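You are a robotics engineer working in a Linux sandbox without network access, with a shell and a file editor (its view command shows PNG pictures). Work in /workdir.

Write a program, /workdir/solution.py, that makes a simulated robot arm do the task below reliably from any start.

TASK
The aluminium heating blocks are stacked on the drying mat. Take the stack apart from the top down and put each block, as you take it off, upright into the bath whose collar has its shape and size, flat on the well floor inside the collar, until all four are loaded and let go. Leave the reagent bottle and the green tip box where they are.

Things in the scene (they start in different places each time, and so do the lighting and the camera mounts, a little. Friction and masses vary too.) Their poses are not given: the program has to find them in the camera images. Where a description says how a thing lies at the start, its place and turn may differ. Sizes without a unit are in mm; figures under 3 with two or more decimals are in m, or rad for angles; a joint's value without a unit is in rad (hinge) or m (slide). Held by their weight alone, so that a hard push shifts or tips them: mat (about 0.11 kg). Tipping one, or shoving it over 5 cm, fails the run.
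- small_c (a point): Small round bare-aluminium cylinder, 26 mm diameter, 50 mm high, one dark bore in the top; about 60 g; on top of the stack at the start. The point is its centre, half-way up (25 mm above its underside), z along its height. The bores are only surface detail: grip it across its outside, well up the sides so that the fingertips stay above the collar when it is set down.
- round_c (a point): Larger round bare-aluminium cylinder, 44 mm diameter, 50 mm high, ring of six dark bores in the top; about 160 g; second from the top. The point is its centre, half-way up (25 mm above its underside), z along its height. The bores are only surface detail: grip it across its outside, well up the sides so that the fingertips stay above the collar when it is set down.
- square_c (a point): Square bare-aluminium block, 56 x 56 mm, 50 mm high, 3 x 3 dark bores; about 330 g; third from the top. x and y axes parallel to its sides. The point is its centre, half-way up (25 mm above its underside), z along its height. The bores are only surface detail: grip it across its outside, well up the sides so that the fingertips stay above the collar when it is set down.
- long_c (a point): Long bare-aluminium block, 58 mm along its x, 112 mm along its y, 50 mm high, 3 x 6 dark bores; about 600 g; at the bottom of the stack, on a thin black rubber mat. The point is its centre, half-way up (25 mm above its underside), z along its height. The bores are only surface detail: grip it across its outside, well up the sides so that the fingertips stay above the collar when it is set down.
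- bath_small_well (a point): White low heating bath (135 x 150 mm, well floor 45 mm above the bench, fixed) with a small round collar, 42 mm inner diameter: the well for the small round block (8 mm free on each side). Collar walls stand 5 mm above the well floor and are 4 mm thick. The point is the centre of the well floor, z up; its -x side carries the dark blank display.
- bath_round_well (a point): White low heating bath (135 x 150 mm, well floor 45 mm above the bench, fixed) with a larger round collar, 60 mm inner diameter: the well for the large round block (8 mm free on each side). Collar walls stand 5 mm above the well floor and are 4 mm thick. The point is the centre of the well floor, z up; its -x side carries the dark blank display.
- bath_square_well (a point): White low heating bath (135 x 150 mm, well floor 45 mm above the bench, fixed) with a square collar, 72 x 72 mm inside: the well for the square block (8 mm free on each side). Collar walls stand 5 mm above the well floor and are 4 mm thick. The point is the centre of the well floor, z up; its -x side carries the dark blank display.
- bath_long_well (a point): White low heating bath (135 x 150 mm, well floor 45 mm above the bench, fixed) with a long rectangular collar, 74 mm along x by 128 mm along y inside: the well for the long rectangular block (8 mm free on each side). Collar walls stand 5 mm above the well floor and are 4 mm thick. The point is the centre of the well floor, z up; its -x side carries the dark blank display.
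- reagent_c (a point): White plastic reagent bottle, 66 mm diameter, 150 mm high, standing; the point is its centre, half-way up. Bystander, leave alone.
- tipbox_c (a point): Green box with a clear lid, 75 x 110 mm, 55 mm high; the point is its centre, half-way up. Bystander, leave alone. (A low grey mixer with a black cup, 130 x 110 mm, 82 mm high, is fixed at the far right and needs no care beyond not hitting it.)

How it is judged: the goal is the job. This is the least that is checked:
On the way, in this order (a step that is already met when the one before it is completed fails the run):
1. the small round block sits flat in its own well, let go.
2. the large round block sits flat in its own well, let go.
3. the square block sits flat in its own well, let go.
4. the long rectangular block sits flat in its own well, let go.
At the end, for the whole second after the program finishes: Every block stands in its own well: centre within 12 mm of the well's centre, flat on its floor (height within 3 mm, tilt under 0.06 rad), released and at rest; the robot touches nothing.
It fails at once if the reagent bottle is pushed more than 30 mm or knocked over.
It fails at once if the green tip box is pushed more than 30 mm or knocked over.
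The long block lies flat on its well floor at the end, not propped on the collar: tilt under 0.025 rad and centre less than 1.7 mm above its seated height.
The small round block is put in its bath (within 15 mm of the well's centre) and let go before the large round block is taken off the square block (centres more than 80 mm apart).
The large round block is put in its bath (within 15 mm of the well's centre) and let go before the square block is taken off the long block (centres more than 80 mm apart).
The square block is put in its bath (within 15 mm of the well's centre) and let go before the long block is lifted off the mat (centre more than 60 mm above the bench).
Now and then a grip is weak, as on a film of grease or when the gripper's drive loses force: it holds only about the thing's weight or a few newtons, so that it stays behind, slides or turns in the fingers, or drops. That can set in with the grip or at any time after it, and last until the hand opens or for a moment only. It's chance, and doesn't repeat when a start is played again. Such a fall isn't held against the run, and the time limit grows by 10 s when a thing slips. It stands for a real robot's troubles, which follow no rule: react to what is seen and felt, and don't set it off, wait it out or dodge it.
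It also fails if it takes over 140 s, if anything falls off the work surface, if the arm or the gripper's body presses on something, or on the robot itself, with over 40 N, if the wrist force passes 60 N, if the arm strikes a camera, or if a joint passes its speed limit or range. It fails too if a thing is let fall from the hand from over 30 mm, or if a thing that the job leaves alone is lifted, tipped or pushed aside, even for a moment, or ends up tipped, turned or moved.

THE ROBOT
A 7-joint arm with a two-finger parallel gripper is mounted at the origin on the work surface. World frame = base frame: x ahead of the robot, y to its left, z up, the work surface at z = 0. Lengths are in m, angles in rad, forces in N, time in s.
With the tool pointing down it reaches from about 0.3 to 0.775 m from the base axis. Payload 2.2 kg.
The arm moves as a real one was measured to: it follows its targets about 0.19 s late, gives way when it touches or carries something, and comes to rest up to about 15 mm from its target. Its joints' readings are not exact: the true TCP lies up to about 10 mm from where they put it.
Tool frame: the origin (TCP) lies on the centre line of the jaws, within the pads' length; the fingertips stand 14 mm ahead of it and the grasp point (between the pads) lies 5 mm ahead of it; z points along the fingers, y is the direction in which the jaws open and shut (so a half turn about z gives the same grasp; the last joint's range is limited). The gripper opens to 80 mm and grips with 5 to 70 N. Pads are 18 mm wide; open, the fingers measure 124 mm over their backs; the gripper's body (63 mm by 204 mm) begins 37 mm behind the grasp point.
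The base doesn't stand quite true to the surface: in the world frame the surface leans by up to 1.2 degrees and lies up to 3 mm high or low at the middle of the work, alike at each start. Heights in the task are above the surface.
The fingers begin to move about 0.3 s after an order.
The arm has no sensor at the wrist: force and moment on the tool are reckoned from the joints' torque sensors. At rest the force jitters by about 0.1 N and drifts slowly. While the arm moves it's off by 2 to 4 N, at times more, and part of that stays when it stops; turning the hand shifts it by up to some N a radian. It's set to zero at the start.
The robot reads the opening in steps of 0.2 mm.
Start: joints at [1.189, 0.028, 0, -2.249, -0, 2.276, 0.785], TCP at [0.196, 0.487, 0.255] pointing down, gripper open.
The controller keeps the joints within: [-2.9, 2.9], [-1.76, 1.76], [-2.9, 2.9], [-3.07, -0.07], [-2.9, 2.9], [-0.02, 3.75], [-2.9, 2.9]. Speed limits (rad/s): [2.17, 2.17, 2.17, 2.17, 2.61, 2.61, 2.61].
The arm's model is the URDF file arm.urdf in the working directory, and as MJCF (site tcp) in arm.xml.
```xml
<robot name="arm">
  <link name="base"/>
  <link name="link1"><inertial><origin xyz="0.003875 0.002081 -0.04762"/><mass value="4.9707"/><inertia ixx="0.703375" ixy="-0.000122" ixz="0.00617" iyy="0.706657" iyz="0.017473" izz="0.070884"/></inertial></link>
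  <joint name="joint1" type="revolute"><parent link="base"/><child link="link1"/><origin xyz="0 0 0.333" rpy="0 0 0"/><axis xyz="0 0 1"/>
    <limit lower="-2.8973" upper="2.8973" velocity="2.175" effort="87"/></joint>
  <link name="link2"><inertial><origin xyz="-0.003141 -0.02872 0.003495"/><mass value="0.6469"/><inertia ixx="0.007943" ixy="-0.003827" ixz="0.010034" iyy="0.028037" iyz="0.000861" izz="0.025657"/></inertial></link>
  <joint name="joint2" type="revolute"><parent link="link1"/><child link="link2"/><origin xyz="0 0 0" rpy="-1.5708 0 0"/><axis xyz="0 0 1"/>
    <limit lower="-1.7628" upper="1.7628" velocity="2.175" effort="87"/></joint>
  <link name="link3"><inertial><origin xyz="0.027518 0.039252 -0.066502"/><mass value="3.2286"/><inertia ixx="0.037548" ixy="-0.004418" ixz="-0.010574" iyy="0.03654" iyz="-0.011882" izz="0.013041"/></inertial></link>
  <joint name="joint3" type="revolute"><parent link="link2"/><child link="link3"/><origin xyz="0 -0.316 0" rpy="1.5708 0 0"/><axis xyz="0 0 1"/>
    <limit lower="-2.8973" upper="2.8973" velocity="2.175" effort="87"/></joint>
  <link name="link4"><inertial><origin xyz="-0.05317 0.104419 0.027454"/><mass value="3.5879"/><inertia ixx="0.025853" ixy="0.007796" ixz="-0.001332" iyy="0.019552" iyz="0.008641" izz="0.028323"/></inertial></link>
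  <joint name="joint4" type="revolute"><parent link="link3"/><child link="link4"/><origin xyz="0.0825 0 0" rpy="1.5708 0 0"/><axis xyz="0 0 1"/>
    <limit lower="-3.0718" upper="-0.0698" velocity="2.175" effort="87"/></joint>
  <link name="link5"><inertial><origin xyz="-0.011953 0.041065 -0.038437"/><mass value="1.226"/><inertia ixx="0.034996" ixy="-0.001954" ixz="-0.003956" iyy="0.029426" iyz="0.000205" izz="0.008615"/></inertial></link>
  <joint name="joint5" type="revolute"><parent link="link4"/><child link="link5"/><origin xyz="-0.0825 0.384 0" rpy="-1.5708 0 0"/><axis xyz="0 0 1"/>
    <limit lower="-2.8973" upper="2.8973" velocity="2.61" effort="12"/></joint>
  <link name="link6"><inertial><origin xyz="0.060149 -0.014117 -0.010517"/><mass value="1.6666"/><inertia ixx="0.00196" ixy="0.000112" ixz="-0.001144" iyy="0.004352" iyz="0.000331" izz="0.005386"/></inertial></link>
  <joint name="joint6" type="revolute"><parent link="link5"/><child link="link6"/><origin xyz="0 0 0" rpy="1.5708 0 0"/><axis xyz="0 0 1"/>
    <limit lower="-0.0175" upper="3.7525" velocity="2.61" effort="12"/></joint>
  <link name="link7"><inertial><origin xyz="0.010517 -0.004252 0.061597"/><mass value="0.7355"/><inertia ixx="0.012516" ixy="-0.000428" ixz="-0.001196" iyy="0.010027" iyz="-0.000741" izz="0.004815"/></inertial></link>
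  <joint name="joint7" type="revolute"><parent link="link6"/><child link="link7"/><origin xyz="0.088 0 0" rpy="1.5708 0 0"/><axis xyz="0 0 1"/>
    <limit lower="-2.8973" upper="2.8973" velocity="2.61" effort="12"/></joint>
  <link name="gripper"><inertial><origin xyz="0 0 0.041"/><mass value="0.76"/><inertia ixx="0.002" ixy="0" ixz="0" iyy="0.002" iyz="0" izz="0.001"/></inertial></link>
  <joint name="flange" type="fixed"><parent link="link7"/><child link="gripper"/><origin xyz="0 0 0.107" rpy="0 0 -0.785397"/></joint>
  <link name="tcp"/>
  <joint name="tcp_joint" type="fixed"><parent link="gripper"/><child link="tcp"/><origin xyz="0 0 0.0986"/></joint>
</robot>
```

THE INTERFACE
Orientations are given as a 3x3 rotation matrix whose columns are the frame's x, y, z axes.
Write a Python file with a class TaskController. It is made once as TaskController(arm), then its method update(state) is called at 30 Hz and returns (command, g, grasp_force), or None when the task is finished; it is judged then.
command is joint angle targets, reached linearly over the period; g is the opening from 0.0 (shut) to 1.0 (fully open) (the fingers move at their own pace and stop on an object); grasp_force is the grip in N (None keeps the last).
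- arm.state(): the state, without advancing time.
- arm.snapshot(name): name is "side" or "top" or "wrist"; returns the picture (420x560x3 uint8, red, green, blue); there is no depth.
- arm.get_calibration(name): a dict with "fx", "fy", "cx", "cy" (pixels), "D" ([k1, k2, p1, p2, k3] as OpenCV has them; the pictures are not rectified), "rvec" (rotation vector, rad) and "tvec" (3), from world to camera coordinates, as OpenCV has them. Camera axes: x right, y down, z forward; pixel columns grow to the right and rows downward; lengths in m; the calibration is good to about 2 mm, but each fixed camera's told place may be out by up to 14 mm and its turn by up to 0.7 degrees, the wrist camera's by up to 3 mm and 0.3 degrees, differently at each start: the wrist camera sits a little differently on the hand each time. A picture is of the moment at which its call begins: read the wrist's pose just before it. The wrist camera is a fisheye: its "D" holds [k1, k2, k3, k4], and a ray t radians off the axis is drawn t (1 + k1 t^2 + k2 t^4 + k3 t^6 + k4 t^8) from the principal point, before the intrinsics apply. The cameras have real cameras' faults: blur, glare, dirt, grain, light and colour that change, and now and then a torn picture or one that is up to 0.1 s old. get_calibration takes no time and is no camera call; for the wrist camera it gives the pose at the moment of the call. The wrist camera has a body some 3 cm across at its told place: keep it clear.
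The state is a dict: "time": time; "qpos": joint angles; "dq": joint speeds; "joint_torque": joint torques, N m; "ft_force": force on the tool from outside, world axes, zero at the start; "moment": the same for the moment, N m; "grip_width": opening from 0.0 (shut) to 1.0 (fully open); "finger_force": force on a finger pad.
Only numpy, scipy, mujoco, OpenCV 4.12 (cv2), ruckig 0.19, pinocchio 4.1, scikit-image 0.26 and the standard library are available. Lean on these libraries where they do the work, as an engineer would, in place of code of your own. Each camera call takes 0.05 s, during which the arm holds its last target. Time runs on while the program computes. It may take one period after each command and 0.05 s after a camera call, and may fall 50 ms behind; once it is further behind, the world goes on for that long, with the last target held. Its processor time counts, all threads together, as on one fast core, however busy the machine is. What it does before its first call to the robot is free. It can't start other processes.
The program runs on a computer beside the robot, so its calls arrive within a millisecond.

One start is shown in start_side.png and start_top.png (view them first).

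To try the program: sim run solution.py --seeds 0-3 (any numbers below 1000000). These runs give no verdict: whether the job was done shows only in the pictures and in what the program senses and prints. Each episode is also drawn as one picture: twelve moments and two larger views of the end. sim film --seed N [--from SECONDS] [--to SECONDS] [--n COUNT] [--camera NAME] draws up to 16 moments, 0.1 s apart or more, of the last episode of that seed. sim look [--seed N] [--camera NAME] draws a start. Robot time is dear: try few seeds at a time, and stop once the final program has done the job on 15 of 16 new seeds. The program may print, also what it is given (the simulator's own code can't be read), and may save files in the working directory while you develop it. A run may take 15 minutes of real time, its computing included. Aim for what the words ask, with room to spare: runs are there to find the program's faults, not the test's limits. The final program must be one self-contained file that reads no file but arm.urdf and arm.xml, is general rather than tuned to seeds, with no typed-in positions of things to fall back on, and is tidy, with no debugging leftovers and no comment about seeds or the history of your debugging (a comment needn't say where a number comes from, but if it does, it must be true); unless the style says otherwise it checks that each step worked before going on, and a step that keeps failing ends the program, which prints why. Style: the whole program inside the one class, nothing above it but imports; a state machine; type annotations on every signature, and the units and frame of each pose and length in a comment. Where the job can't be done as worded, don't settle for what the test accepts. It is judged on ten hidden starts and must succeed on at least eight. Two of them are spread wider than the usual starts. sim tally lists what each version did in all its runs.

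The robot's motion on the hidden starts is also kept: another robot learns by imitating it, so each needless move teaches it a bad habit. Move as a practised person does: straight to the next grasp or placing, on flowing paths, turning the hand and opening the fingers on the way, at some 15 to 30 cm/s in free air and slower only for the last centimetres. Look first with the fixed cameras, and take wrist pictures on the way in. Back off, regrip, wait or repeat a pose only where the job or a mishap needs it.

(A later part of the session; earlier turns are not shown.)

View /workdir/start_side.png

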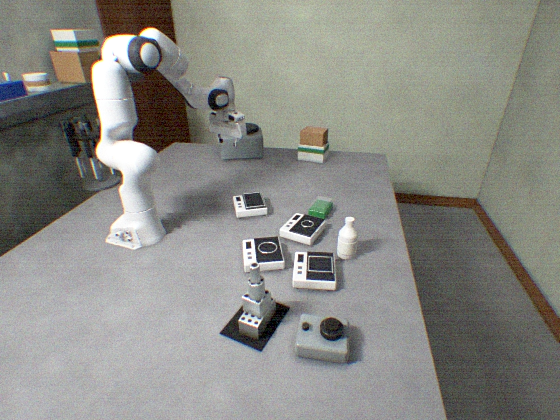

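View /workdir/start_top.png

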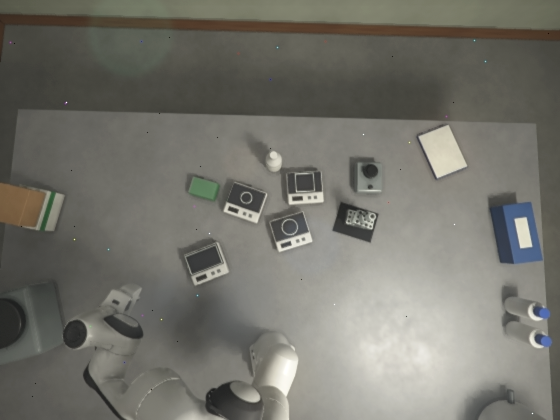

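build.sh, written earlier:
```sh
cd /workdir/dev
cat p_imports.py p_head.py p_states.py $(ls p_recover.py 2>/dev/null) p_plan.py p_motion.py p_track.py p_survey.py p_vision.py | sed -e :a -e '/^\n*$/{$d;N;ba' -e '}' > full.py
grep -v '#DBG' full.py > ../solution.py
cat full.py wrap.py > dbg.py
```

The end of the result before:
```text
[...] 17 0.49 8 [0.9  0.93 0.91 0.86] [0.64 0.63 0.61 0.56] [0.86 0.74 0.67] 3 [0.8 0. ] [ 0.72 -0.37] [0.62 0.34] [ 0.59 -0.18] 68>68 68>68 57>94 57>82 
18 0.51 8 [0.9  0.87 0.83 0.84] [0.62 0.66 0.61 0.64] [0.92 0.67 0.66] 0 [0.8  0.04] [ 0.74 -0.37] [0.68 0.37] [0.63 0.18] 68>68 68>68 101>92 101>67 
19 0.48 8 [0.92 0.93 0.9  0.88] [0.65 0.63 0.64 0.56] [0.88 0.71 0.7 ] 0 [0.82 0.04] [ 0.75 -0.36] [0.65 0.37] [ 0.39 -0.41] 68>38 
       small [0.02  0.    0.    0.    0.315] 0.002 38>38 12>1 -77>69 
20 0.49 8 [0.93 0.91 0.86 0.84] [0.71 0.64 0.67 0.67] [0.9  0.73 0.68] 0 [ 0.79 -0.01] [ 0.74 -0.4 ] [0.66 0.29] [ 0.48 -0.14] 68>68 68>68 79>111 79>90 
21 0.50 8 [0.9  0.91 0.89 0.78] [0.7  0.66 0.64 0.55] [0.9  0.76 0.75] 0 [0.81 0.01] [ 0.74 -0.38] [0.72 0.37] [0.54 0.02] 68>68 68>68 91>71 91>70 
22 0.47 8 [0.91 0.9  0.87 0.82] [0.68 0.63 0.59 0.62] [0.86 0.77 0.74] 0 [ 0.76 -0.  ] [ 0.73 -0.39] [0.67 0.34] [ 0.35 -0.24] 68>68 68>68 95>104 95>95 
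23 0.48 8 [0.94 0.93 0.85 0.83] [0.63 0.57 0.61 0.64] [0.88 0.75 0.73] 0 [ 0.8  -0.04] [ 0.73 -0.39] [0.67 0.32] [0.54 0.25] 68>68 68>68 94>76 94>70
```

```bash
cd /workdir; python - <<'E'
s=open('dev/p_plan.py').read()
a=s.index('    def _choose_station');b=s.index('    def _choose_grip')
s=s[:a]+'''    def _choose_station(self, block: np.ndarray, grip: np.ndarray, heading: float) -> tuple[float, np.ndarray]:
        """The cheapest of those stations, as (cost, station); the cost is lack of room (m) plus a toll on turning."""
        obstacles = self._obstacles(False)
        obstacles = obstacles[(np.linalg.norm(obstacles[:, :2] - block[:2, 3], axis=1) < 0.18)
                              & (obstacles[:, 2] > block[2, 3] - 0.038)]
        last_heading = self._yaw(self.layout["mat"]) + np.pi / 2  # rad, which the long block will need
        best = (np.inf, self.lead)
        for station in self._stations(block, grip, heading):
            last_joint = np.arctan2(station[1], station[0]) + np.pi / 4 - station[3]  # rad
            cost = (0.004 * abs(station[3] - heading) + 0.003 * abs(station[3] - last_heading)
                    + max(0.0, abs(last_joint) - 2.6))
            if cost < best[0]:
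                cost += max(0.0, 0.014 - self._clearance(station, obstacles))
                best = min(best, (cost, station), key=lambda option: option[0])
        return best

'''+s[b:]
s=s.replace("""                lack, station = self._choose_station(self.poses[self.block], grip, self.lead[3])
                cost += lack + self._choose_station(self._seat(), grip, station[3])[0]
                cost += 0.004 * max(0.0, abs(station[3] - self.lead[3]) - np.pi / 2)
""","""                at_grasp, station = self._choose_station(self.poses[self.block], grip, self.lead[3])
                cost += at_grasp + self._choose_station(self._seat(), grip, station[3])[0]
""").replace("lack * 1e3","at_grasp * 1e3")
open('dev/p_plan.py','w').write(s)
E
cat > dev/go.sh <<'E'
cd /workdir; sh dev/build.sh; sim run ${2:-dev/dbg.py} --seeds $1 | python dev/ren.py r
E
sh dev/go.sh 0; python dev/off.py npi r0
```

View /workdir/pics/p.png

View /workdir/pics/w.png

```text
seed 0: stopped at 30.46 s: the program stopped with an error, or used up its computing time (30.46 s, 0.44 s of it while the program computed)
  peaks (forces smoothed over 0.04 s; joint_speed as a share of its limit): {'wrist_N': 12.34, 'joint_speed': 0.46}
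  printed:
    Traceback (most recent call last):
      File "/workdir/dev/dbg.py", line 960, in update
        f='data/g_%d.pkl'%_tm.time_ns();_pk.dump(dict(log=s.log,ims=s.ims,notes=s.notes,layout=s.layout,poses=s.poses),open(f,'wb'));print('FILE',f)
                                        ~~~~~~~~^^^^^^^^^^^^^^^^^^^^^^^^^^^^^^^^^^^^^^^^^^^^^^^^^^^^^^^^^^^^^^^^^^^^^^^^^^^^^^^^^^^^
    OSError: [Errno 27] File too large
    All four blocks are in their baths.
seed 0 drawn, picture: /workdir/pics/film_26_0.png
1 run
Traceback (most recent call last):
  File "/workdir/dev/off.py", line 15, in <module>
    d=load(sys.argv[2]);t0,t1=map(float,sys.argv[3:5]) if len(sys.argv)>3 else (0,999)
  File "/workdir/dev/off.py", line 11, in load
    def load(n): return pickle.load(open(f'/workdir/data/{n}.pkl','rb'))
                                    ~~~~^^^^^^^^^^^^^^^^^^^^^^^^^^^^^^^
FileNotFoundError: [Errno 2] No such file or directory: '/workdir/data/r0.pkl'
```

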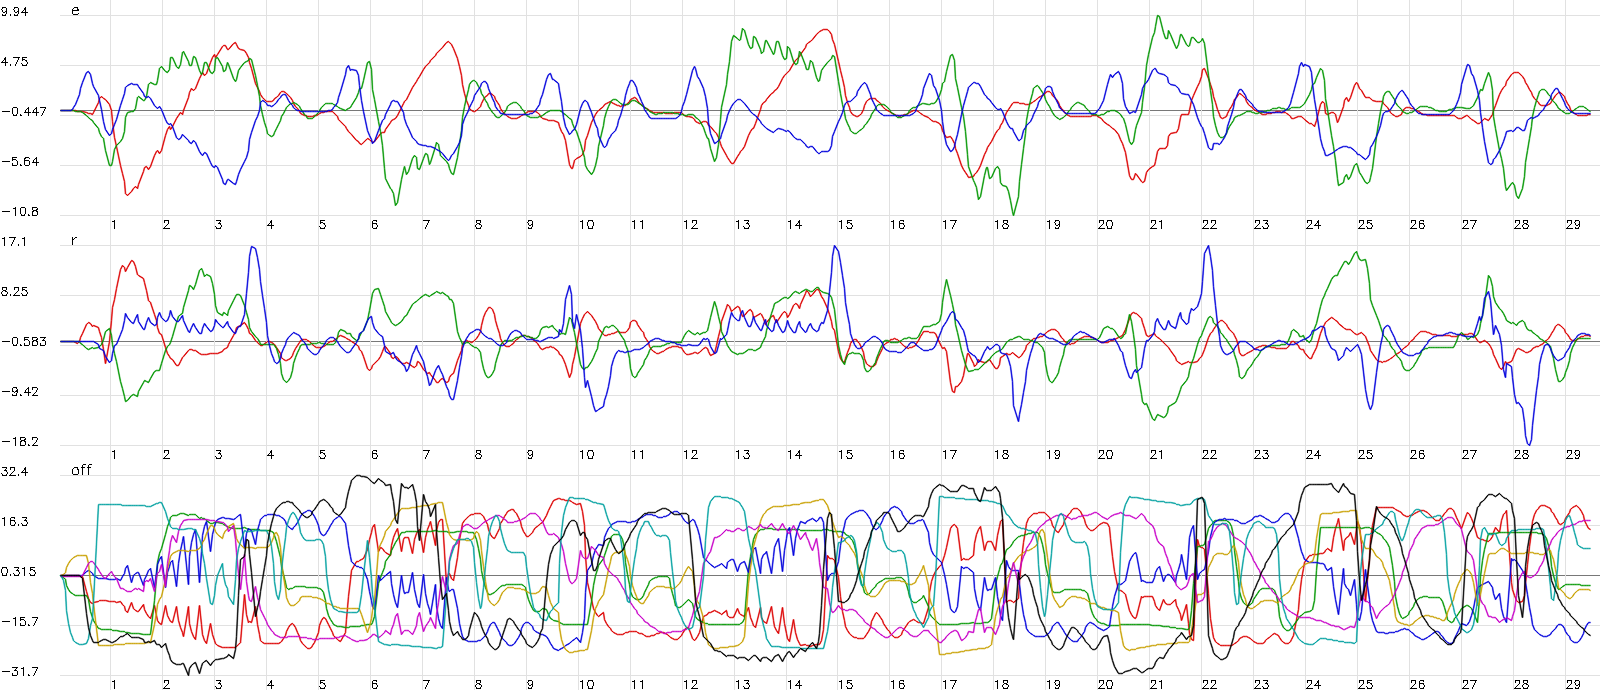

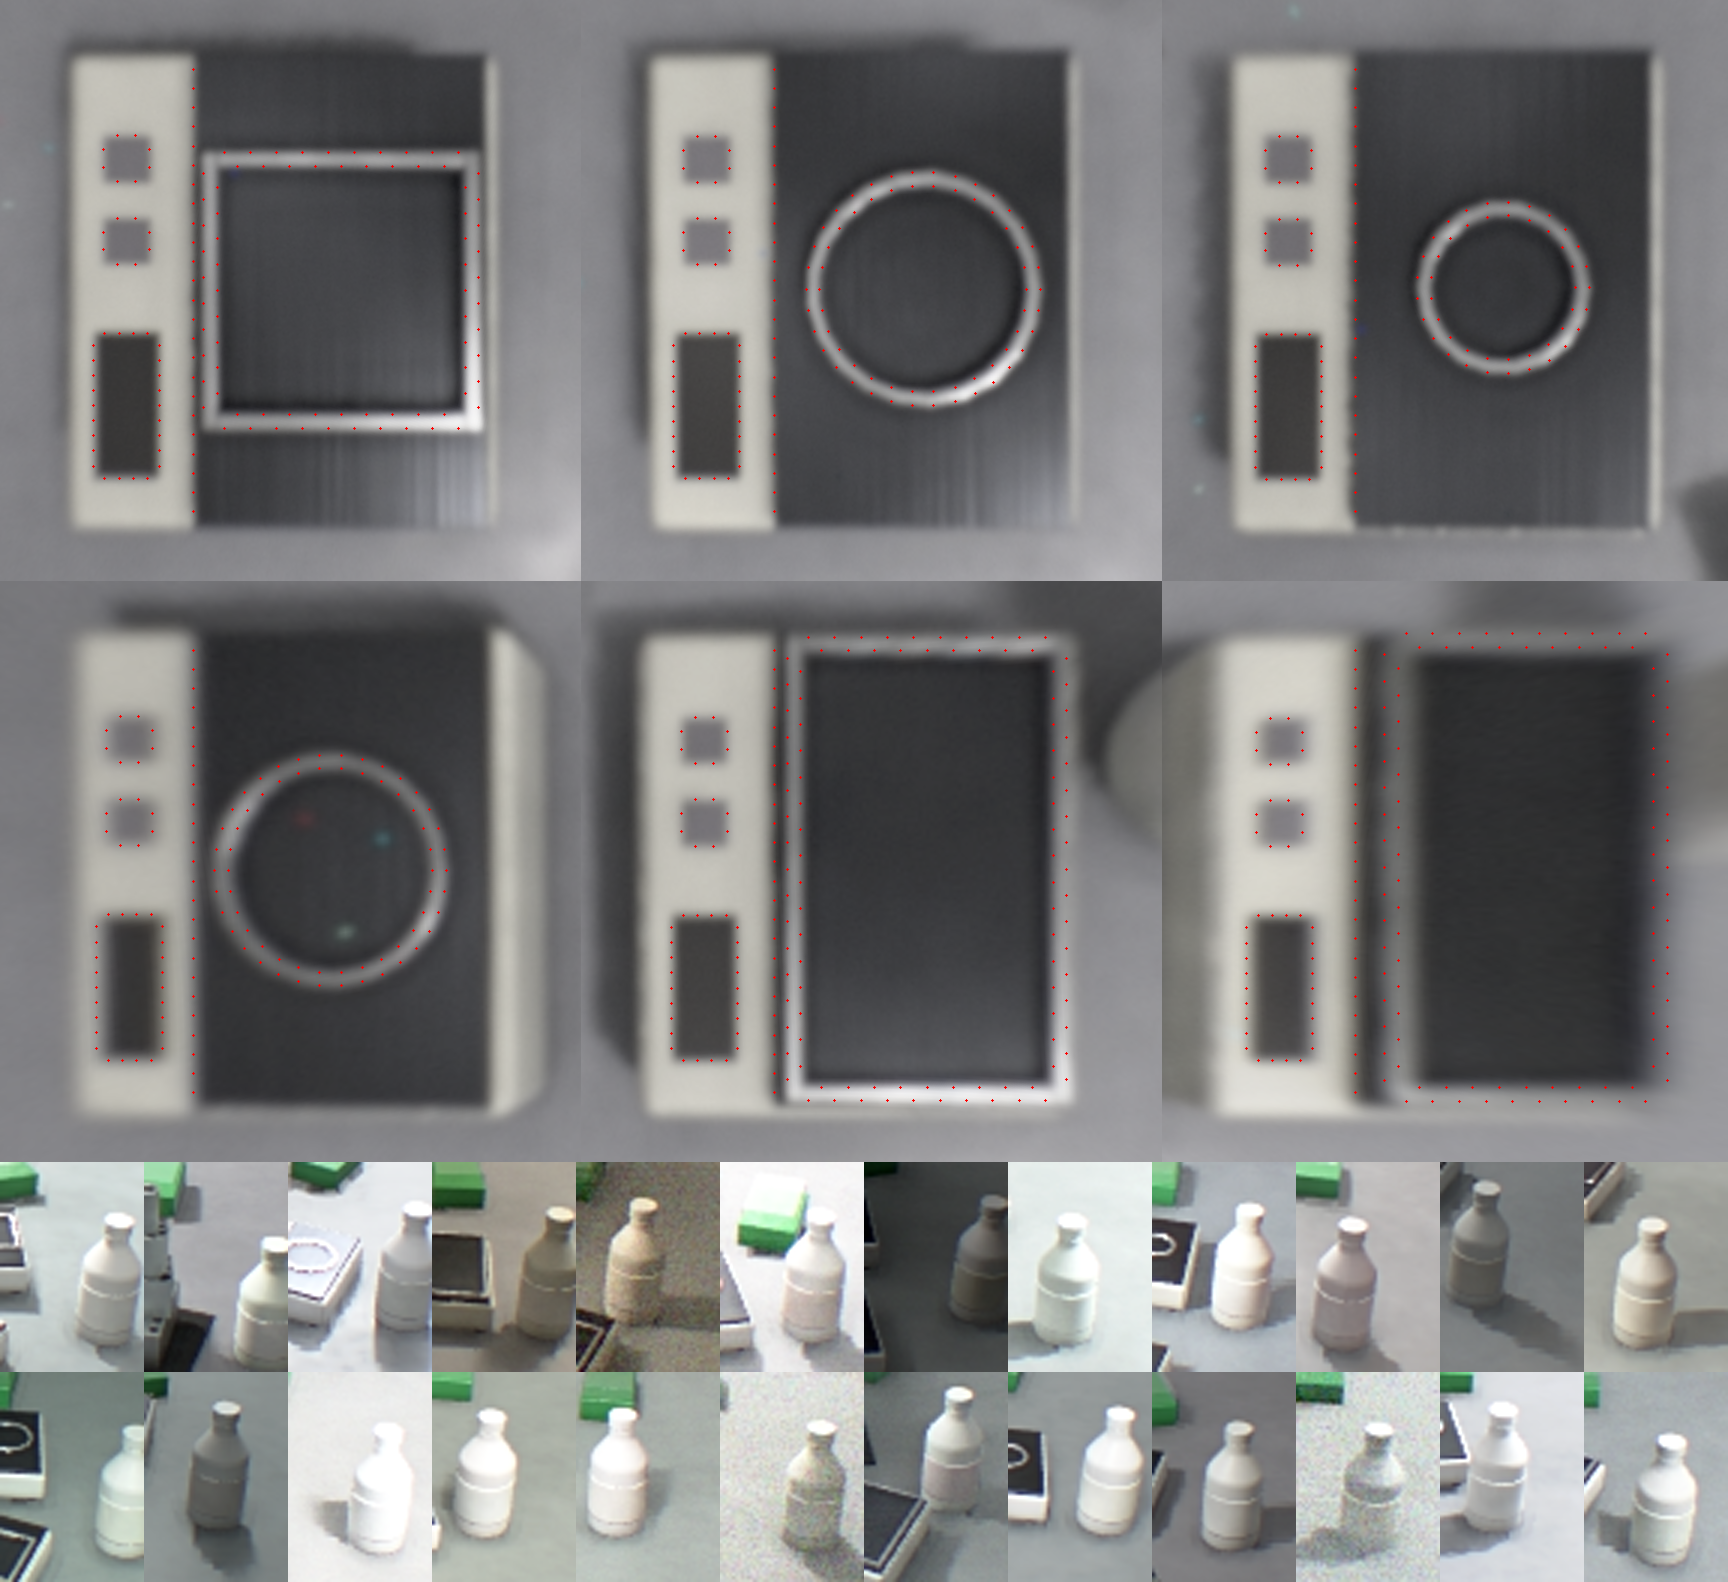

